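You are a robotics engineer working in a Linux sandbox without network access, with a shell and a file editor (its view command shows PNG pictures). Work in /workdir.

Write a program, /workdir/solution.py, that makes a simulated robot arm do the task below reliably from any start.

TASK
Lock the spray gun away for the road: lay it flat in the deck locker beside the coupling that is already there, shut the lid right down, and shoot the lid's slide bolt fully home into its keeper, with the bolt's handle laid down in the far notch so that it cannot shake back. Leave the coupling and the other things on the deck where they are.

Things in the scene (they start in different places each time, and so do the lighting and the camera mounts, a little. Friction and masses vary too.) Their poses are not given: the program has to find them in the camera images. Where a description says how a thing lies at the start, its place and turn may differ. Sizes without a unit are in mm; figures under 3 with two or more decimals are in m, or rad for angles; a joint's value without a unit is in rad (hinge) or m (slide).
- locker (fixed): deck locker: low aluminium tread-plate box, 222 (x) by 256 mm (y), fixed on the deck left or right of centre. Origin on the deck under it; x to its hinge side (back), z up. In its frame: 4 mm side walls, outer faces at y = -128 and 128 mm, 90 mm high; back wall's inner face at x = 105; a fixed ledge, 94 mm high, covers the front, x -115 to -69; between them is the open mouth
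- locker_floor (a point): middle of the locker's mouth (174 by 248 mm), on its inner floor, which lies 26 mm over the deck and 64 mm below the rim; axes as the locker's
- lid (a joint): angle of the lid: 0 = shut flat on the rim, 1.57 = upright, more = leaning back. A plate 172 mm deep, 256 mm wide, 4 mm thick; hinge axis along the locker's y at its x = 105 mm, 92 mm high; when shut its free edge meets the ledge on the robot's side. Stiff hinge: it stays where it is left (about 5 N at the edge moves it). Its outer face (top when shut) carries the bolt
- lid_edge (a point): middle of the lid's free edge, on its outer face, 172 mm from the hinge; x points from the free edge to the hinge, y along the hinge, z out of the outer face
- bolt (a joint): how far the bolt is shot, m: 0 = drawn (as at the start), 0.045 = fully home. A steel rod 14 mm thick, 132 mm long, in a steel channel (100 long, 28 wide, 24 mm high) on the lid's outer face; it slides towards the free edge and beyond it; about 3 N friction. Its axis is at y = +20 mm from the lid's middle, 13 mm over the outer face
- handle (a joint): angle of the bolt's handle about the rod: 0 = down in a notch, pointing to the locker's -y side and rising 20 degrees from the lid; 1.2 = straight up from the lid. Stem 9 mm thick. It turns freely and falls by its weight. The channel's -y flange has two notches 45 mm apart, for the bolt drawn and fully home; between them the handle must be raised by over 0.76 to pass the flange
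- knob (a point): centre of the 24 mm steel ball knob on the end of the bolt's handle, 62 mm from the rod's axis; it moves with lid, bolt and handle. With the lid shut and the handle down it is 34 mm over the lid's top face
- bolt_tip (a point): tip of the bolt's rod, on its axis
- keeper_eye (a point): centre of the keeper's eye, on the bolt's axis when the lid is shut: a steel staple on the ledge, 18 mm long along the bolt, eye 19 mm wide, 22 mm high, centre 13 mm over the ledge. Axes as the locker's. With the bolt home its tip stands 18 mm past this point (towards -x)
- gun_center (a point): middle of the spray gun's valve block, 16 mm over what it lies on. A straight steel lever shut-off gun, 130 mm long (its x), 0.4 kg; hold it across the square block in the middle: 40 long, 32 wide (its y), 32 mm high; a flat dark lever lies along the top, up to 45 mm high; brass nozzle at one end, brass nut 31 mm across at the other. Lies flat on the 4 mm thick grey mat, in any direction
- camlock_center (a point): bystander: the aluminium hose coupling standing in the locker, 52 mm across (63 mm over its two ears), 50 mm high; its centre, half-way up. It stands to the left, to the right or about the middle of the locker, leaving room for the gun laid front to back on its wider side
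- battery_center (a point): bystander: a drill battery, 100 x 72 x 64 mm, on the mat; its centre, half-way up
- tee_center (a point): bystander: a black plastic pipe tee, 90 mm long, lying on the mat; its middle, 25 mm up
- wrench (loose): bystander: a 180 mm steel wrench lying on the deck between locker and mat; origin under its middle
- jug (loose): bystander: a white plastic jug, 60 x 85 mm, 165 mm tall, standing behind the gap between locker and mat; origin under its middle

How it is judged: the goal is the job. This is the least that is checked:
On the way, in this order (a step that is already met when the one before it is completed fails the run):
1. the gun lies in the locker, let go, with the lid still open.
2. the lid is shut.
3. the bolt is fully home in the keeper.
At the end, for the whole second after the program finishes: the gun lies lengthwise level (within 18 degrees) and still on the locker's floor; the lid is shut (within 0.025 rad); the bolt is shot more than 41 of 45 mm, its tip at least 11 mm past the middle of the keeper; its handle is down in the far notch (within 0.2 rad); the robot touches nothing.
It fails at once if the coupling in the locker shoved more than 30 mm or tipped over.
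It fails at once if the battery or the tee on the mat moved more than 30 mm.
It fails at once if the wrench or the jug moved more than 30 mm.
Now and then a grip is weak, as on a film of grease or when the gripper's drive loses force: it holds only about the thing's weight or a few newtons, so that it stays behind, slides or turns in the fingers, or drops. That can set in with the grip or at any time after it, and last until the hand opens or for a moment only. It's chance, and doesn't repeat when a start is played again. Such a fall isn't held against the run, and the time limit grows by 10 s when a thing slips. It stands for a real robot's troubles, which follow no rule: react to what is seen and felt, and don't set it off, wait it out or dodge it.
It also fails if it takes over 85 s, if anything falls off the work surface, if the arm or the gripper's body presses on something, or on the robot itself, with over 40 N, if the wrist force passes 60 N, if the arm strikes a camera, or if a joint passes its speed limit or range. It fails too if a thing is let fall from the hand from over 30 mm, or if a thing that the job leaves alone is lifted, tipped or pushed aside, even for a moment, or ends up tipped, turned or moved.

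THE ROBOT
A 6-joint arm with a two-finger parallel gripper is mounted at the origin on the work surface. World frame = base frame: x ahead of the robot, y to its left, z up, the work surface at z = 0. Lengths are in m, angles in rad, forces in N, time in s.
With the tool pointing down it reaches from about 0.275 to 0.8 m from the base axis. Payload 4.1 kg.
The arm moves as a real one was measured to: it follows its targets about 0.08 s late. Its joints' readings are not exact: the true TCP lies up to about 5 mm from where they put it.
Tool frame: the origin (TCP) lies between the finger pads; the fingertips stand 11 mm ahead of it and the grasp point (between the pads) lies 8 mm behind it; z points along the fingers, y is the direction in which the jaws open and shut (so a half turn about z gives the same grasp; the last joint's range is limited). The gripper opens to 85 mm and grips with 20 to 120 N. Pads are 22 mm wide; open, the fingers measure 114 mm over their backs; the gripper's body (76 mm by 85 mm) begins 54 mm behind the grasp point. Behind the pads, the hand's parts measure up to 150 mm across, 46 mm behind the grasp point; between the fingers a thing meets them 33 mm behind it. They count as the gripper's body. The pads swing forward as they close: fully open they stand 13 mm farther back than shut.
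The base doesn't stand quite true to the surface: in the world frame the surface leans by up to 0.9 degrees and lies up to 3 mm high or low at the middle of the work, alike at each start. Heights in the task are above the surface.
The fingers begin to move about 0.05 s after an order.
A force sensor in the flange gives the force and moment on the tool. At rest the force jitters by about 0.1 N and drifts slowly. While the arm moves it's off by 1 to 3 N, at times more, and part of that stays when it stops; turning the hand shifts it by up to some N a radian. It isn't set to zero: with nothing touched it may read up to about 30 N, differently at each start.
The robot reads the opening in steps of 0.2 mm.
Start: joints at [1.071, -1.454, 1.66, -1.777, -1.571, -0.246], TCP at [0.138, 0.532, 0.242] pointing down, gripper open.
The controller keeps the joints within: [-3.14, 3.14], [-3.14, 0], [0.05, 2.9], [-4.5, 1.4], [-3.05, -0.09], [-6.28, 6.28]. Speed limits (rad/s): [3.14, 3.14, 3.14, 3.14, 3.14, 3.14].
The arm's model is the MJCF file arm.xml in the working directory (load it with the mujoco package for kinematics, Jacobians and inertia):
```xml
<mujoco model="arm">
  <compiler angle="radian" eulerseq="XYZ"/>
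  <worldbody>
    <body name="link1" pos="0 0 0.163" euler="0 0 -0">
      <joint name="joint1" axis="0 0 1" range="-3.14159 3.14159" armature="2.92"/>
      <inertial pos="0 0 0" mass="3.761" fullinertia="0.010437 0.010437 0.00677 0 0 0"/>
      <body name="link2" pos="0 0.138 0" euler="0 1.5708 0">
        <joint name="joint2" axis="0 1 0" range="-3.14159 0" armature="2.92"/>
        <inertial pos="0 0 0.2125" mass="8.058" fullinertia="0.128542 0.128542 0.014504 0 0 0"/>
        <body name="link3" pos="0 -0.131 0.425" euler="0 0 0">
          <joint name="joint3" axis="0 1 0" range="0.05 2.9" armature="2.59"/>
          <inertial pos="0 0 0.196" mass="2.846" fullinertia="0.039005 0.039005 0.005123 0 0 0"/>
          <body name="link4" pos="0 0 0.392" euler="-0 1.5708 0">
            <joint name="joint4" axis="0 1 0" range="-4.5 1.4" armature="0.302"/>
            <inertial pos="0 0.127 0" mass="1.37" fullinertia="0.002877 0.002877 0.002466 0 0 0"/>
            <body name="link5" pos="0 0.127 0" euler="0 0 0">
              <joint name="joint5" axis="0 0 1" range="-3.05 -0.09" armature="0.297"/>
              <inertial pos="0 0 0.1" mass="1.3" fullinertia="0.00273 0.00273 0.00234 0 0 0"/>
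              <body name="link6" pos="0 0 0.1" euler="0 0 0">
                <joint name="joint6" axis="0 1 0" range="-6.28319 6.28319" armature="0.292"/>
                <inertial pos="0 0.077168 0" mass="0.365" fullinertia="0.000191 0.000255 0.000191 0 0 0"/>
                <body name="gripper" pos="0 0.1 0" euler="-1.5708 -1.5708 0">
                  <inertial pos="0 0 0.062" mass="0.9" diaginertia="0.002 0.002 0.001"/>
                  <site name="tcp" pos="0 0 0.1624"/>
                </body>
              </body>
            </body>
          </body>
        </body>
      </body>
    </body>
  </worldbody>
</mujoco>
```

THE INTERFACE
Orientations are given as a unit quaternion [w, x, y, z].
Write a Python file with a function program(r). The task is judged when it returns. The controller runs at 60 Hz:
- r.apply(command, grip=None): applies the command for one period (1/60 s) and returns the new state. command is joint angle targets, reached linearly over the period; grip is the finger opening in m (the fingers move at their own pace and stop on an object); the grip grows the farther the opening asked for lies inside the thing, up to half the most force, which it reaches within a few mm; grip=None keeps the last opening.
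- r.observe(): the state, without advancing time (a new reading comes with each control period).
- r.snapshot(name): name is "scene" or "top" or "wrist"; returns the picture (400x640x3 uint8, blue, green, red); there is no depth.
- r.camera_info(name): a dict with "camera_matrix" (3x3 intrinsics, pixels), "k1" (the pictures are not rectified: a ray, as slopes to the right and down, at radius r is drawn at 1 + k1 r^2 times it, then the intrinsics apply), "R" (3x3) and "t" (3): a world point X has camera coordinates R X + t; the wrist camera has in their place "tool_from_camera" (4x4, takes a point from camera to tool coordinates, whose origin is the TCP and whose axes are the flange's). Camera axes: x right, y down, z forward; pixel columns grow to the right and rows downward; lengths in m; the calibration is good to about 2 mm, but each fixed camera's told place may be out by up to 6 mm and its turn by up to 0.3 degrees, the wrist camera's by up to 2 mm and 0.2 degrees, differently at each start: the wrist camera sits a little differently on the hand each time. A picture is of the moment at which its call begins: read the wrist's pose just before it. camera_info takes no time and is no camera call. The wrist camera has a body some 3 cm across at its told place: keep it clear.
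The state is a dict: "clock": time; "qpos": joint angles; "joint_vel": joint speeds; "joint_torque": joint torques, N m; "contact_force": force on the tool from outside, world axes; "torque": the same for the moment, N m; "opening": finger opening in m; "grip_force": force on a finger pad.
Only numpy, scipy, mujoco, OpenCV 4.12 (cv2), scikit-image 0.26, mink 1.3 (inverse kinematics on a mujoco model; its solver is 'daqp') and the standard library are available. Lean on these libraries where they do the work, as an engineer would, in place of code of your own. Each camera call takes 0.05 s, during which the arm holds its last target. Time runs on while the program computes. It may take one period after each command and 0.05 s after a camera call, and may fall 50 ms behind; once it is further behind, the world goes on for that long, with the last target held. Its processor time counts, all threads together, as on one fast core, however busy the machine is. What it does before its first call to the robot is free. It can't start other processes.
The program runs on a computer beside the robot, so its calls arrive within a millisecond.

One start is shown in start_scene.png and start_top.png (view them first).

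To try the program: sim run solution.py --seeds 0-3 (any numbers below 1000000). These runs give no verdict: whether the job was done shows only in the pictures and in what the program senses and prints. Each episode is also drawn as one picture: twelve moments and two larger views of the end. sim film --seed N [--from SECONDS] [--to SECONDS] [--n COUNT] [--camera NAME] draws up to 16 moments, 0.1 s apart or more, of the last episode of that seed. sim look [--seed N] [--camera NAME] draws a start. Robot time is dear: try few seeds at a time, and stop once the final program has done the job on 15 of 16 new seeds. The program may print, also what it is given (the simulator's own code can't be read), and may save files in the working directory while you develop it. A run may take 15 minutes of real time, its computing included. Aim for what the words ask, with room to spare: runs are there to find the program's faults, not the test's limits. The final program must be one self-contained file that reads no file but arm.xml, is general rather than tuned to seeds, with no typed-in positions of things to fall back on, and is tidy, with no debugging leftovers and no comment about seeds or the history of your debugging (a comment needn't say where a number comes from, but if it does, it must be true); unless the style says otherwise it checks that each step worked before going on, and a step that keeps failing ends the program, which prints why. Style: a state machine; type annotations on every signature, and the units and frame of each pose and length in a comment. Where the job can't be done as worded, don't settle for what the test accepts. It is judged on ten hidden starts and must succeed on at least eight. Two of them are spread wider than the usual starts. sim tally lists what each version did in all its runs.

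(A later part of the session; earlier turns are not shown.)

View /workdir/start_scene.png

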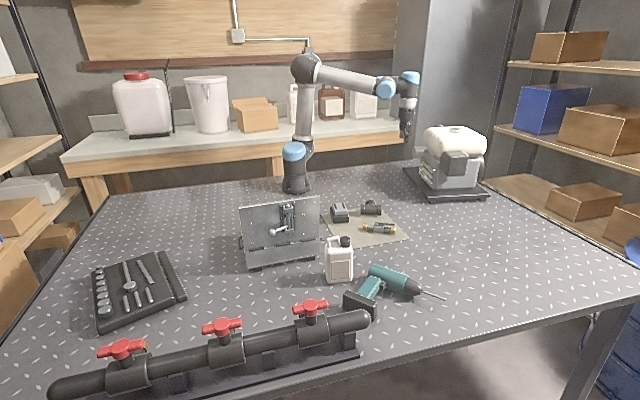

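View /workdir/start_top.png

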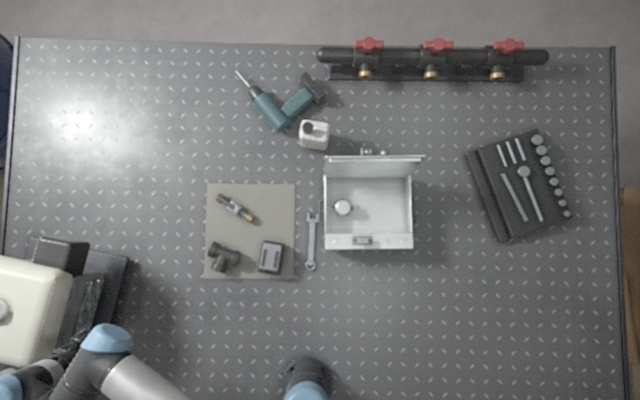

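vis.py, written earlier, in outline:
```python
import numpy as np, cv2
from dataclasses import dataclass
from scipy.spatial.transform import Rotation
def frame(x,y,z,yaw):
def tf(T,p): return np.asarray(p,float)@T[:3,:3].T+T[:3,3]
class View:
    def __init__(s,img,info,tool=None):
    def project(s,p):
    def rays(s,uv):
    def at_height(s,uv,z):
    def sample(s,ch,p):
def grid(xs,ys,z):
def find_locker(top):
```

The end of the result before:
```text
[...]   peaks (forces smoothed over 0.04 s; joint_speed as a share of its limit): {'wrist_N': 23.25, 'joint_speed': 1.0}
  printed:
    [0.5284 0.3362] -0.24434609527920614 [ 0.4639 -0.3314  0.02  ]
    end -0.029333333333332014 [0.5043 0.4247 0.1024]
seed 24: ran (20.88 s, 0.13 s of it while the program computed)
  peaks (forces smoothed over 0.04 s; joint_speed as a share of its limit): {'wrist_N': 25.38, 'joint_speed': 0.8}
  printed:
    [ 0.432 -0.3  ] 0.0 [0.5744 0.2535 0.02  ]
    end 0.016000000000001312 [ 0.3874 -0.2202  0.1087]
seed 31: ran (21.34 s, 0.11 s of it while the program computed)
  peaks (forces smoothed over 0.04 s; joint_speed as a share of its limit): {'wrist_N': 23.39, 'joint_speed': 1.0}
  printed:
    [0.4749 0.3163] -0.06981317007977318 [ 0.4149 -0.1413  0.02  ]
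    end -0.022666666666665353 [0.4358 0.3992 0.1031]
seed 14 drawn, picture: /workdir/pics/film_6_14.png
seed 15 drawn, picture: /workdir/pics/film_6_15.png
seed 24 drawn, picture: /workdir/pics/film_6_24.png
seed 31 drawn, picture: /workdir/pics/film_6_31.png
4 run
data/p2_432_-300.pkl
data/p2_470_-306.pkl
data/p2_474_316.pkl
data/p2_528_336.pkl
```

```bash
cd /workdir; python -c "
import cv2,numpy as np,pickle,glob
D=[pickle.load(open(f,'rb')) for f in sorted(glob.glob('data/p2_*'))]
for nm,ks in (('m.png',('g2','l1','l2')),('m2.png',('lid','k1','k2'))):
  cv2.imwrite(nm,np.vstack([np.hstack([d[k][0] for k in ks]) for d in D]))
np.set_printoptions(precision=4,suppress=True,linewidth=150)
d=D[0];l=d['log'][d['t0']:];f0=l[0,4:7].copy();l[:,4:7]-=f0;print(l[:310:8]);
i=np.abs(l[:330,6]).argmax();print(l[i-22:i+5])
"
```

View /workdir/m.png

View /workdir/m2.png

```text
[[11.2     0.6444 -0.22    0.2274  0.      0.      0.      0.643  -0.22    0.2283]
 [11.3333  0.6374 -0.22    0.2311  0.6568 -1.0159 -1.4991  0.6315 -0.22    0.2345]
 [11.4667  0.6258 -0.22    0.2371 -0.8143 -0.6645 -0.9357  0.6195 -0.22    0.2398]
 [11.6     0.6135 -0.22    0.2421  0.6309 -0.0473 -0.1795  0.6069 -0.22    0.2443]
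 [11.7333  0.6008 -0.22    0.2461  0.0604 -0.0865 -1.0875  0.594  -0.22    0.2479]
 [11.8667  0.5877 -0.22    0.2493  1.2975 -0.664  -1.0081  0.5808 -0.22    0.2505]
 [12.      0.5743 -0.22    0.2515  0.7553 -0.7161 -1.396   0.5673 -0.22    0.2522]
 [12.1333  0.5607 -0.22    0.2527 -0.0146  0.1539 -1.0443  0.5536 -0.22    0.253 ]
 [12.2667  0.5476 -0.22    0.253   0.3438  0.2512 -0.4246  0.5413 -0.22    0.2528]
 [12.4     0.5358 -0.22    0.2523  5.391  -0.5944 -4.4707  0.5292 -0.22    0.2516]
 [12.5333  0.5237 -0.22    0.2506  6.3284 -1.1534 -4.432   0.517  -0.22    0.2495]
 [12.6667  0.5115 -0.22    0.2481  5.408  -0.8307 -2.9431  0.5049 -0.22    0.2464]
 [12.8     0.4995 -0.22    0.2446  6.719  -1.0614 -3.0989  0.493  -0.22    0.2425]
 [12.9333  0.4877 -0.22    0.2403  5.1184  0.3336 -1.8915  0.4813 -0.22    0.2376]
 [13.0667  0.4761 -0.22    0.235   4.8819 -0.9708 -1.433   0.4699 -0.22    0.2319]
 [13.2     0.4649 -0.22    0.2289  5.5165 -0.0235 -1.0535  0.4589 -0.22    0.2253]
 [13.3333  0.4542 -0.22    0.222   4.2106 -1.1316 -1.31    0.4485 -0.22    0.218 ]
 [13.4667  0.444  -0.22    0.2144  4.3732 -0.9813 -0.4406  0.4386 -0.22    0.2099]
 [13.6     0.4344 -0.22    0.206   2.6919  0.2457  0.0907  0.4294 -0.22    0.2012]
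 [13.7333  0.4256 -0.22    0.1969  3.0934  0.2273  0.2857  0.421  -0.22    0.1918]
 [13.8667  0.4175 -0.2201  0.1872  3.4182 -1.1498  1.1718  0.4133 -0.22    0.1818]
 [14.      0.4102 -0.2201  0.177   2.2922 -0.7646  1.2918  0.4065 -0.22    0.1714]
 [14.1333  0.4039 -0.2201  0.1664  1.8913 -0.9726  0.9357  0.4007 -0.22    0.1605]
 [14.2667  0.3985 -0.2201  0.1553  2.8266  0.3004  0.879   0.3958 -0.22    0.1492]
 [14.4     0.3941 -0.2201  0.1439  3.2072  0.2659  1.0492  0.392  -0.22    0.1377]
 [14.5333  0.3908 -0.2201  0.1322  1.5123 -0.6771  0.577   0.3892 -0.22    0.1259]
 [14.6667  0.3892 -0.22    0.1254  1.4634  0.1582  0.0127  0.389  -0.22    0.1243]
 [14.8     0.389  -0.22    0.1237  1.5657  0.1331  0.6503  0.3887 -0.22    0.1227]
 [14.9333  0.3887 -0.2201  0.1221  1.6163 -0.0939  1.0485  0.3884 -0.22    0.1212]
 [15.0667  0.3885 -0.2201  0.1205  1.3308 -0.0554  0.9951  0.3882 -0.22    0.1196]
 [15.2     0.3882 -0.2201  0.1189  2.0054 -0.4187  1.0757  0.388  -0.22    0.118 ]
 [15.3333  0.388  -0.2201  0.1173  1.3833 -0.353   0.8443  0.3878 -0.22    0.1164]
 [15.4667  0.3879 -0.2201  0.1158  1.3113  0.1279  0.8125  0.3876 -0.22    0.1148]
 [15.6     0.3877 -0.2201  0.1142  1.7256 -0.4626  0.9912  0.3875 -0.22    0.1132]
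 [15.7333  0.3876 -0.2201  0.1126  1.3467 -0.6926  0.5683  0.3873 -0.22    0.1116]
 [15.8667  0.3874 -0.2201  0.111   1.2866 -0.7888  0.8703  0.3872 -0.22    0.11  ]
 [16.      0.3873 -0.2201  0.1094  1.3691 -0.7941  1.1167  0.3871 -0.22    0.1084]
 [16.1333  0.3874 -0.2203  0.1086 -7.9811  7.382  26.9203  0.3872 -0.2201  0.1089]
 [16.2667  0.3875 -0.2204  0.1152 -0.1721  0.2378 -2.4031  0.3882 -0.2212  0.1247]]
[[15.75    0.3875 -0.2201  0.1124  1.4276 -0.5178  0.9806  0.3873 -0.22    0.1114]
 [15.7667  0.3875 -0.2201  0.1122  1.5385 -0.6509  1.327   0.3873 -0.22    0.1112]
 [15.7833  0.3875 -0.2201  0.112   1.3112 -0.2649  1.4114  0.3873 -0.22    0.111 ]
 [15.8     0.3875 -0.2201  0.1118  1.2738 -0.5266  1.1445  0.3873 -0.22    0.1108]
 [15.8167  0.3875 -0.2201  0.1116  1.4122 -0.6241  1.3125  0.3873 -0.22    0.1106]
 [15.8333  0.3875 -0.2201  0.1114  1.4377 -0.5622  1.5728  0.3873 -0.22    0.1104]
 [15.85    0.3875 -0.2201  0.1112  1.2885 -0.3423  1.1853  0.3872 -0.22    0.1102]
 [15.8667  0.3874 -0.2201  0.111   1.2866 -0.7888  0.8703  0.3872 -0.22    0.11  ]
 [15.8833  0.3874 -0.2201  0.1108  1.3968 -0.4725  1.134   0.3872 -0.22    0.1098]
 [15.9     0.3874 -0.2201  0.1106  1.4832 -0.9769  1.0292  0.3872 -0.22    0.1096]
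 [15.9167  0.3874 -0.2201  0.1104  1.3439 -0.8655  0.8182  0.3872 -0.22    0.1094]
 [15.9333  0.3874 -0.2201  0.1102  1.3882 -0.4752  1.0306  0.3872 -0.22    0.1092]
 [15.95    0.3874 -0.2201  0.11    1.0909 -0.5834  1.0368  0.3872 -0.22    0.109 ]
 [15.9667  0.3874 -0.2201  0.1098  1.217  -0.7523  1.0506  0.3872 -0.22    0.1088]
 [15.9833  0.3873 -0.2201  0.1096  1.599  -0.6823  0.985   0.3871 -0.22    0.1086]
 [16.      0.3873 -0.2201  0.1094  1.3691 -0.7941  1.1167  0.3871 -0.22    0.1084]
 [16.0167  0.3873 -0.2201  0.1092  1.0817 -0.1841  0.685   0.3871 -0.22    0.1082]
 [16.0333  0.3873 -0.2201  0.109   0.785   0.0134  6.5399  0.3871 -0.22    0.108 ]
 [16.05    0.3874 -0.2202  0.1089 -1.7838  2.0083 11.9415  0.3871 -0.22    0.1078]
 [16.0667  0.3874 -0.2202  0.1088 -3.7258  4.0267 17.0347  0.3871 -0.22    0.1076]
 [16.0833  0.3874 -0.2202  0.1087 -5.5552  5.4998 21.53    0.3871 -0.22    0.1074]
 [16.1     0.3874 -0.2203  0.1087 -7.0987  6.4799 25.481   0.3871 -0.22    0.1076]
 [16.1167  0.3874 -0.2203  0.1086 -8.1876  7.865  28.1832  0.3871 -0.2201  0.1081]
 [16.1333  0.3874 -0.2203  0.1086 -7.9811  7.382  26.9203  0.3872 -0.2201  0.1089]
 [16.15    0.3874 -0.2202  0.1087 -4.0926  9.7483 21.2348  0.3873 -0.2202  0.11  ]
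 [16.1667  0.3875 -0.2201  0.109  -1.0783 10.3294 14.3981  0.3874 -0.2203  0.1114]
 [16.1833  0.3875 -0.2199  0.1094  0.9432  5.3578  3.1822  0.3875 -0.2205  0.1131]]
```

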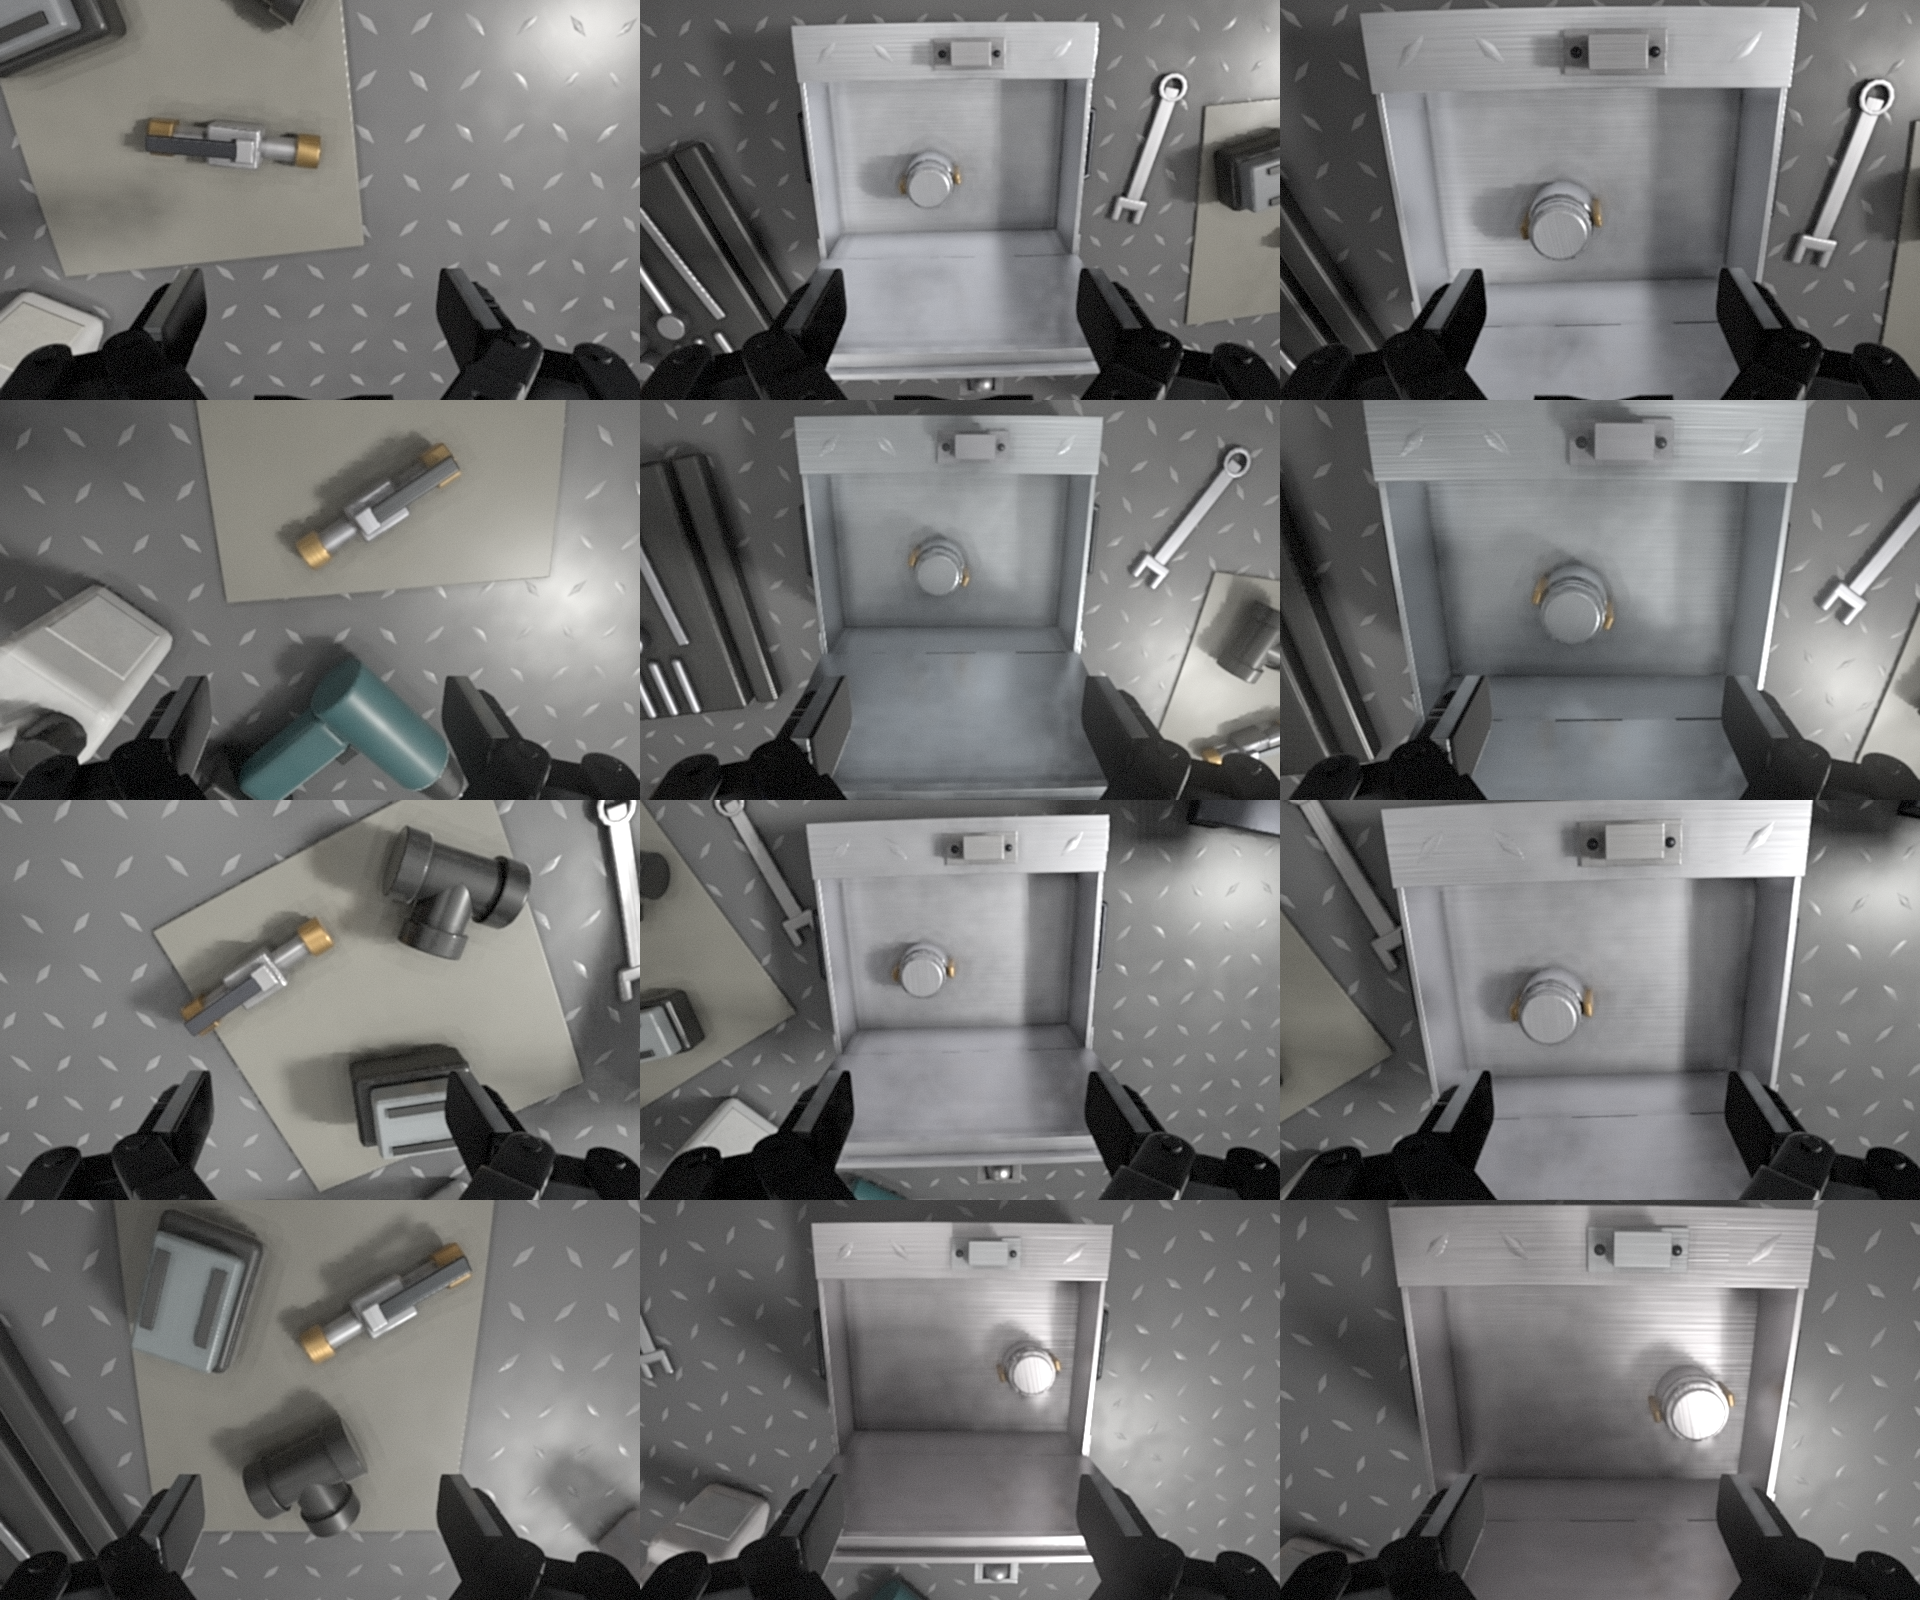

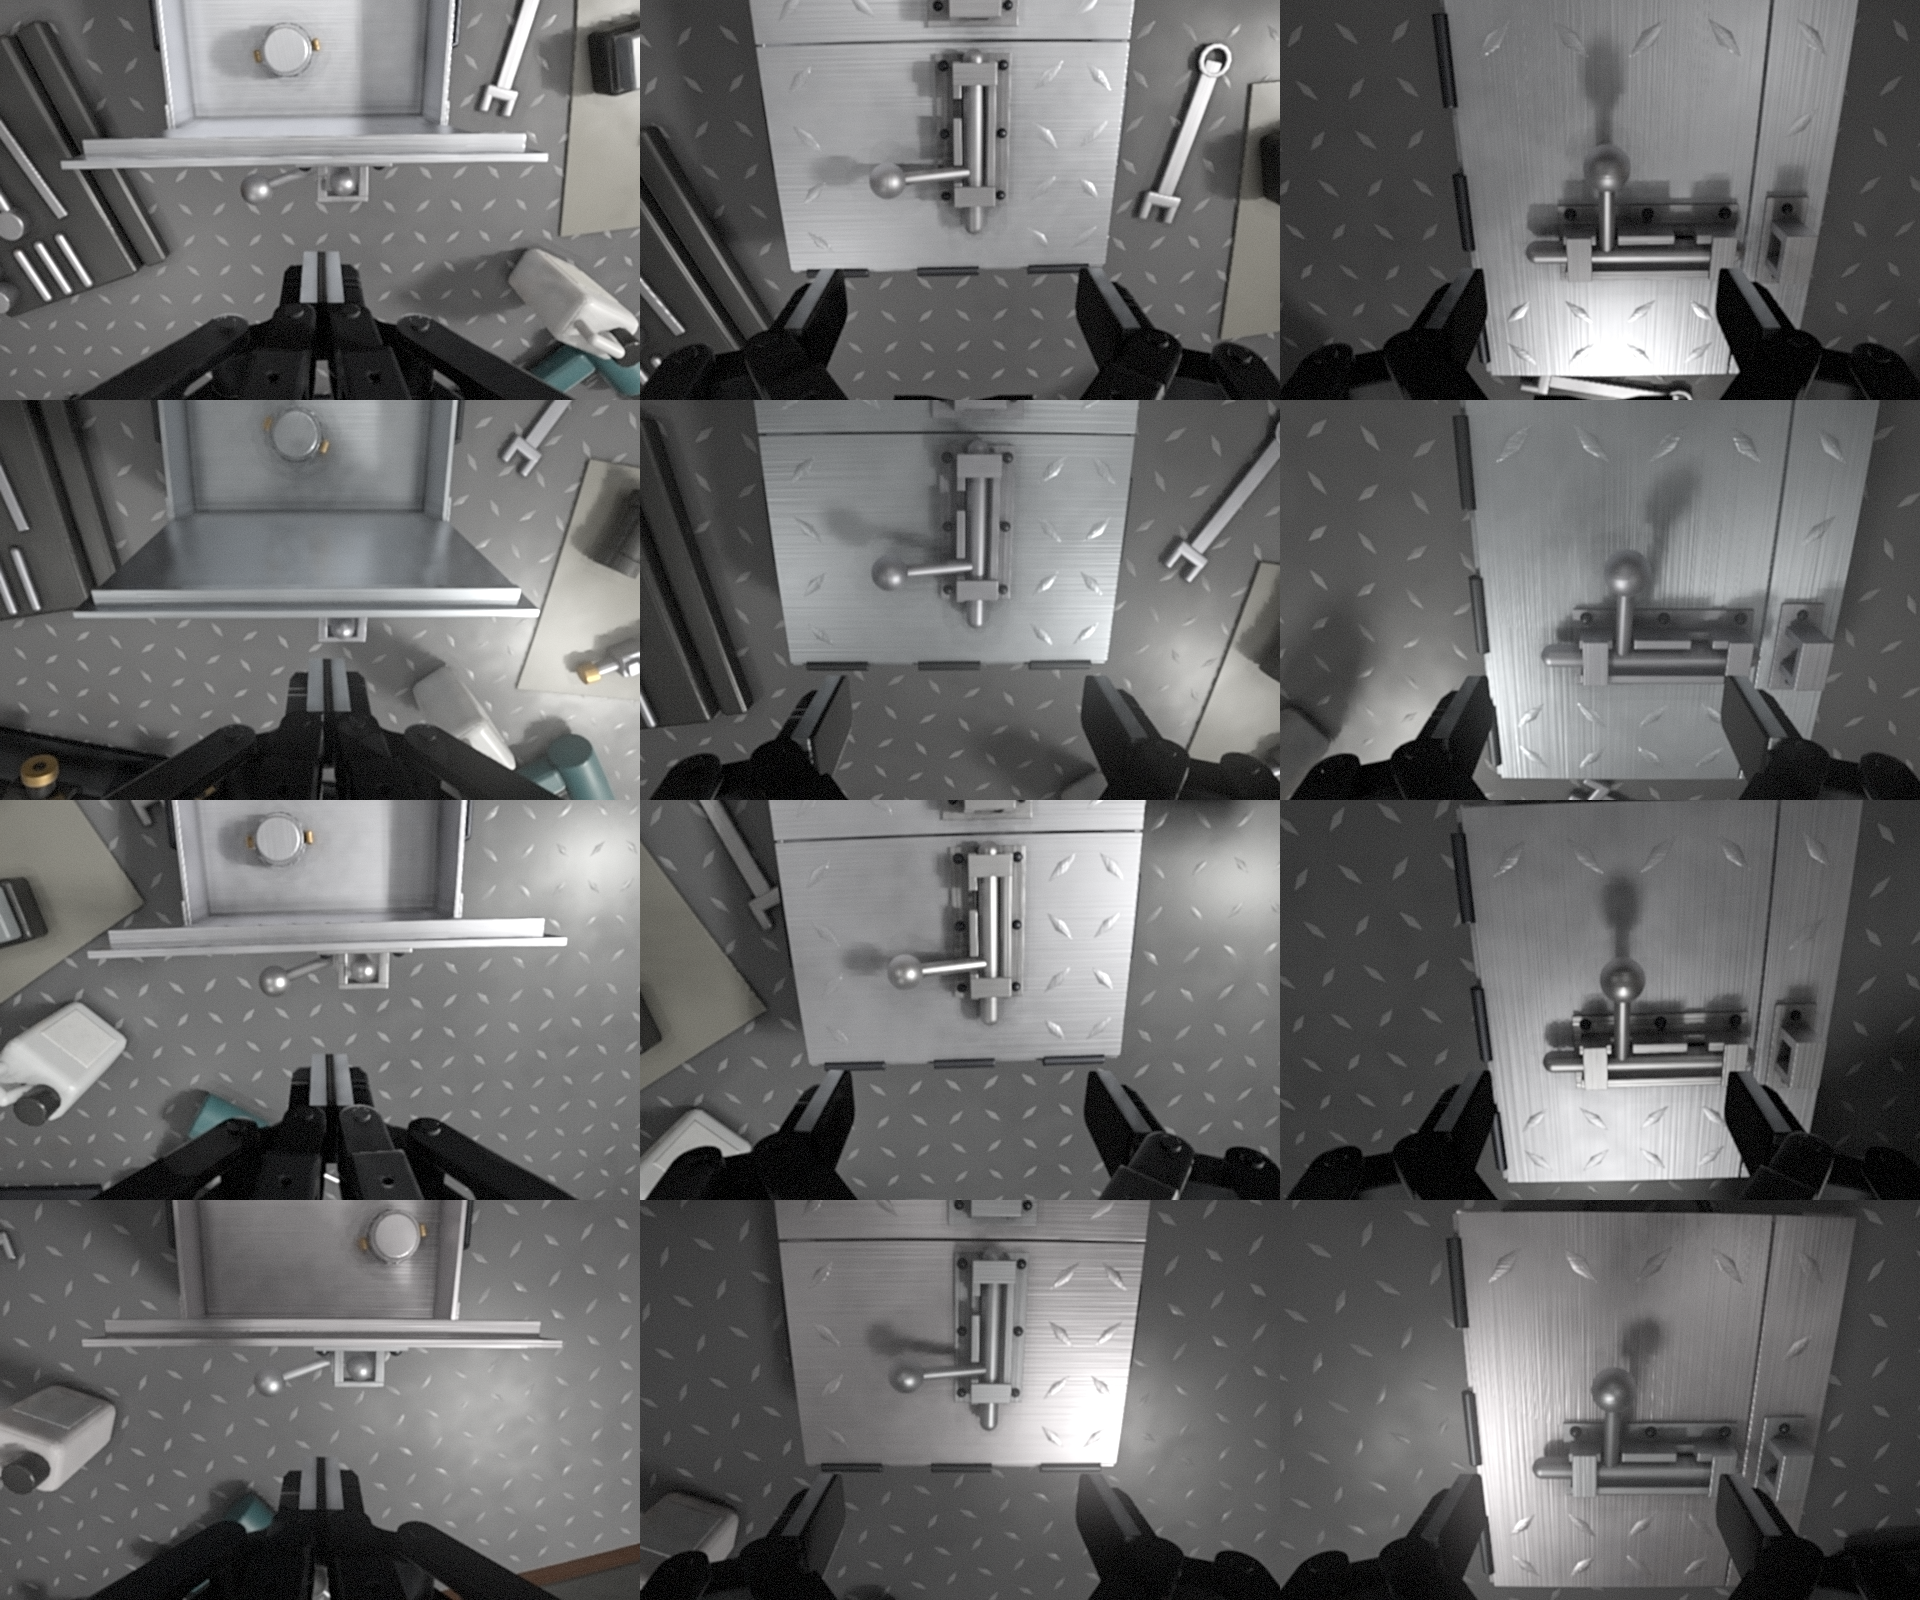

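```bash
cd /workdir; cat >> vis.py <<'E'
from scipy.optimize import least_squares
def pieces(a,b,n):
    a=np.array(a,float);b=np.array(b,float);k=np.linspace(0,1,n+1)[:,None];p=a+(b-a)*k
    return np.stack([p[:-1],p[1:]],1)
def fit_edges(views,model,p0,reaches=(12,5,3),prior=None):
    p=np.array(p0,float)
    for reach in reaches:
        obs=[]
        for v in views:
            seg=model(p);uv=v.project(seg);d=uv[:,1]-uv[:,0];n=d[:,::-1]*[1,-1]/np.linalg.norm(d,axis=1,keepdims=True)
            off=np.arange(-reach-1,reach+1.01,.5);u=np.linspace(.05,.95,10)
            pts=uv[:,0,None,None]+d[:,None,None]*u[None,None,:,None]+n[:,None,None]*off[None,:,None,None]
            prof=cv2.remap(v.gray,pts.reshape(len(seg),-1,2).astype(np.float32),None,cv2.INTER_LINEAR,borderMode=cv2.BORDER_REPLICATE).reshape(pts.shape[:3]).mean(2)
            g=np.abs(prof[:,4:]-prof[:,:-4]);o=off[2:-2]
            k=(g*np.exp(-.5*(o/reach)**2)).argmax(1)
            ok=(g[np.arange(len(g)),k]>.03)&(uv>2).all((1,2))&(uv<[637,397]).all((1,2))
            obs.append((v,ok,n[ok],(v.project(seg.mean(1))+n*o[k,None])[ok]))
        def res(p):
            mid=model(p).mean(1)
            r=[((v.project(mid[ok])-t)*n).sum(1) for v,ok,n,t in obs]
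            if prior is not None:r.append((p-p0)/prior)
            return np.concatenate(r)
        s=least_squares(res,p,loss='cauchy',f_scale=max(.7,reach/5),x_scale=.001);p=s.x
    return p,s.fun
E
cat > t2.py <<'E'
from vis import *
import pickle,glob,time
np.set_printoptions(precision=4,suppress=True,linewidth=170)
def model(p):
    T=frame(*p[:4]);w=.128;f=-.115;b=-.069
    if len(p)>4:
        T[:3,:3]=T[:3,:3]@Rotation.from_rotvec([p[4],p[5],0]).as_matrix()
    if len(p)>6: w=p[6];b=p[7]
    s=[pieces([f,-w,.094],[f,w,.094],10),pieces([b,-.12,.094],[b,.12,.094],8)]
    for k in (-1,1): s+=[pieces([f,k*w,.094],[b,k*w,.094],3),pieces([-.06,k*.128,.09],[.08,k*.128,.09],5)]
    return tf(T,np.concatenate(s))
rows=[];g=[]
for f in sorted(glob.glob('data/p2_*')):
    d=pickle.load(open(f,'rb'));L=d['L'];V={k:View(*d[k]) for k in d if isinstance(d[k],tuple)}
    p0=[L[0,3],L[1,3],0,np.arctan2(L[1,0],L[0,0])];print(f,np.array(p0))
    p,r=fit_edges([V['l1']],model,p0,(20,10,5,3));print(' l1',p,(abs(r)<1).sum(),len(r))
    p2,r=fit_edges([V['l2']],model,p,(5,3));print(' l2',p2,(abs(r)<1).sum(),len(r))
    p3,r=fit_edges([V['l1'],V['l2']],model,p,(5,3));print(' both',p3,(abs(r)<1).sum(),len(r))
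    p4,r=fit_edges([V['l1'],V['l2']],model,np.r_[p3,0,0,.128,-.069],(3,2));print(' free',p4,(abs(r)<1).sum(),len(r))
    T=frame(*p3);xs=np.arange(.12,-.13,-.0005);ys=np.arange(.13,-.13,-.0005)
    row=[V[k].sample(V[k].image,tf(T,grid(xs,ys,z))) for k,z in (('lid',.076),('k1',.128),('k2',.128))]
    rows.append(np.hstack(row))
cv2.imwrite('m.png',np.vstack(rows))
E
python t2.py
```

View /workdir/m.png

```text
data/p2_432_-300.pkl [ 0.432 -0.3    0.     0.   ]
 l1 [ 0.4361 -0.312   0.0064  0.0104] 32 34
 l2 [ 0.4364 -0.312   0.0049  0.01  ] 30 32
 both [ 0.4363 -0.312   0.0051  0.0102] 59 66
 free [ 0.436  -0.3119  0.0048  0.0098  0.0037  0.0041  0.1283 -0.0694] 64 66
data/p2_470_-306.pkl [ 0.4704 -0.306   0.      0.2094]
 l1 [ 0.4713 -0.3162  0.0063  0.2067] 31 32
 l2 [ 0.4713 -0.3158  0.0055  0.2061] 22 22
 both [ 0.4713 -0.316   0.0058  0.2063] 52 54
 free [ 0.4702 -0.3154  0.0057  0.2064  0.0219  0.0108  0.1279 -0.069 ] 54 54
data/p2_474_316.pkl [ 0.4749  0.3163  0.     -0.0698]
 l1 [ 0.4752  0.3169  0.0006 -0.0432] 34 34
 l2 [ 0.4743  0.3163 -0.0006 -0.043 ] 25 25
 both [ 0.4748  0.3164 -0.0006 -0.0432] 52 60
 free [ 0.4751  0.3159 -0.0003 -0.0434 -0.0166 -0.0015  0.1282 -0.0696] 57 60
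data/p2_528_336.pkl [ 0.5284  0.3362  0.     -0.2443]
 l1 [ 0.5324  0.3365  0.0002 -0.25  ] 30 33
 l2 [ 0.5315  0.3363 -0.0007 -0.2503] 32 34
 both [ 0.5318  0.3364 -0.0004 -0.2493] 60 67
 free [ 0.532   0.3358  0.0002 -0.2478 -0.0174 -0.0039  0.1277 -0.0691] 61 67
```

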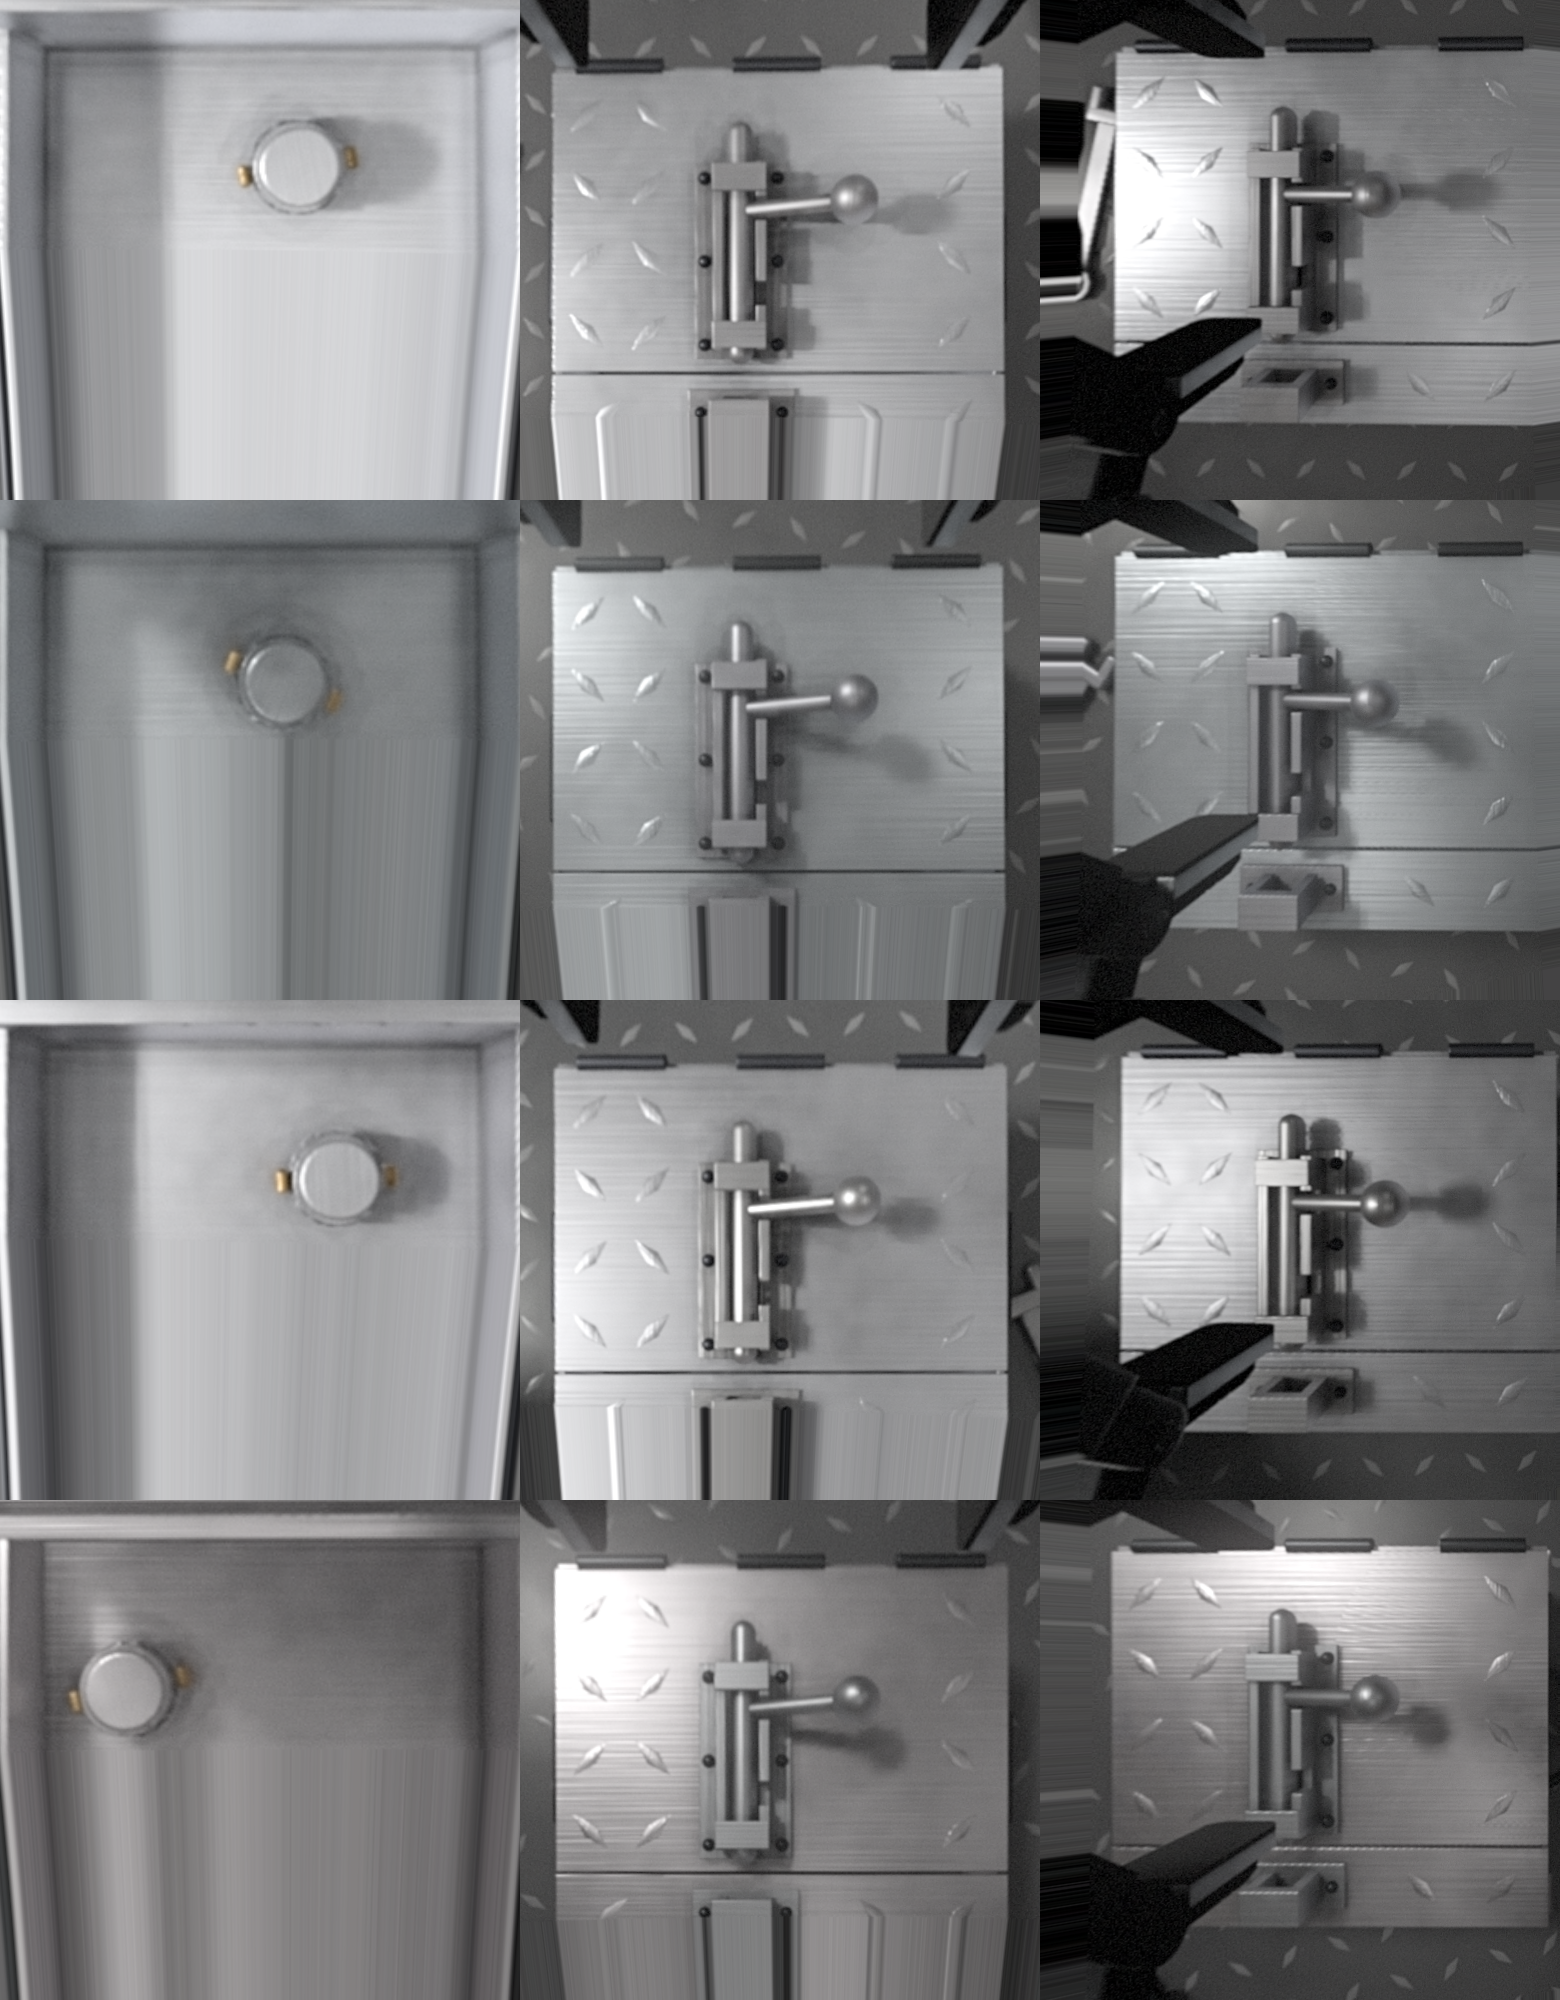

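```bash
cd /workdir; cat > t3.py <<'E'
from vis import *
import pickle,glob,time
np.set_printoptions(precision=4,suppress=True,linewidth=170)
def blobs(v,th=.22):
    n,lab,st,ce=cv2.connectedComponentsWithStats(np.uint8(brass(v.image)>th))
    return [(st[i,4],ce[i]) for i in range(1,n) if st[i,4]>8]
def tri(vs,uvs):
    A=0;b=0
    for v,u in zip(vs,uvs):
        d=v.rays(u)[0];d/=np.linalg.norm(d);P=np.eye(3)-np.outer(d,d);A=A+P;b=b+P@v.pose[:3,3]
    return np.linalg.solve(A,b)
p1=pickle.load(open('data/p1.pkl','rb'));V=[View(*o[:3]) for o in p1]
for v in V[:3]:print([(a,v.at_height(c,.02)[0]) for a,c in blobs(v)])
v=V[1];b=blobs(v);P=[v.at_height(c,.02)[0] for a,c in b];c=(P[0]+P[-1])/2;d=P[-1]-P[0]
T=frame(c[0],c[1],0,np.arctan2(d[1],d[0]))
g=np.vstack([v.sample(v.image,tf(T,grid(np.arange(-.03,.03,.00025),np.arange(-.09,.09,.00025),z)[...,[1,0,2]])) for v in V[:2] for z in (.02,.036)])
rows=[]
for f in sorted(glob.glob('data/p2_*')):
    d=pickle.load(open(f,'rb'));V={k:View(*d[k]) for k in d if isinstance(d[k],tuple)}
    e={k:sorted([c for a,c in blobs(V[k],.15) if 150<c[0]<480 and c[1]<260],key=lambda c:c[0]) for k in ('l1','l2','lid')}
    print({k:len(e[k]) for k in e})
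    if all(len(x)==2 for x in e.values()):
        E=[tri([V[k] for k in e],[e[k][i] for k in e]) for i in (0,1)];print(E,np.linalg.norm(E[0]-E[1]))
    rows.append(np.hstack([cv2.applyColorMap(np.uint8(np.clip(brass(V[k].image)*500,0,255)),cv2.COLORMAP_JET)[:240,100:500] for k in ('g2','l1')]))
cv2.imwrite('m.png',np.hstack([g,np.vstack(rows)]))
E
python t3.py
```

View /workdir/m.png

```text
[(np.int32(330), array([0.3755, 0.2371, 0.02  ])), (np.int32(483), array([0.485, 0.196, 0.02 ]))]
[(np.int32(1018), array([0.3756, 0.2387, 0.02  ])), (np.int32(1085), array([0.4848, 0.1952, 0.02  ]))]
[(np.int32(233), array([0.3755, 0.2372, 0.02  ])), (np.int32(382), array([0.4849, 0.1961, 0.02  ]))]
{'l1': 2, 'l2': 2, 'lid': 2}
[array([ 0.4781, -0.3603,  0.0536]), array([ 0.4677, -0.3034,  0.0515])] 0.0578435454838037
{'l1': 2, 'l2': 2, 'lid': 2}
[array([ 0.4963, -0.3499,  0.0536]), array([ 0.5062, -0.2929,  0.0546])] 0.0579009553274819
{'l1': 2, 'l2': 2, 'lid': 2}
[array([0.503 , 0.2463, 0.0494]), array([0.5029, 0.3042, 0.0475])] 0.05792036957682271
{'l1': 2, 'l2': 2, 'lid': 2}
[array([0.5725, 0.3702, 0.0483]), array([0.5737, 0.428 , 0.0536])] 0.05803109225235815
```

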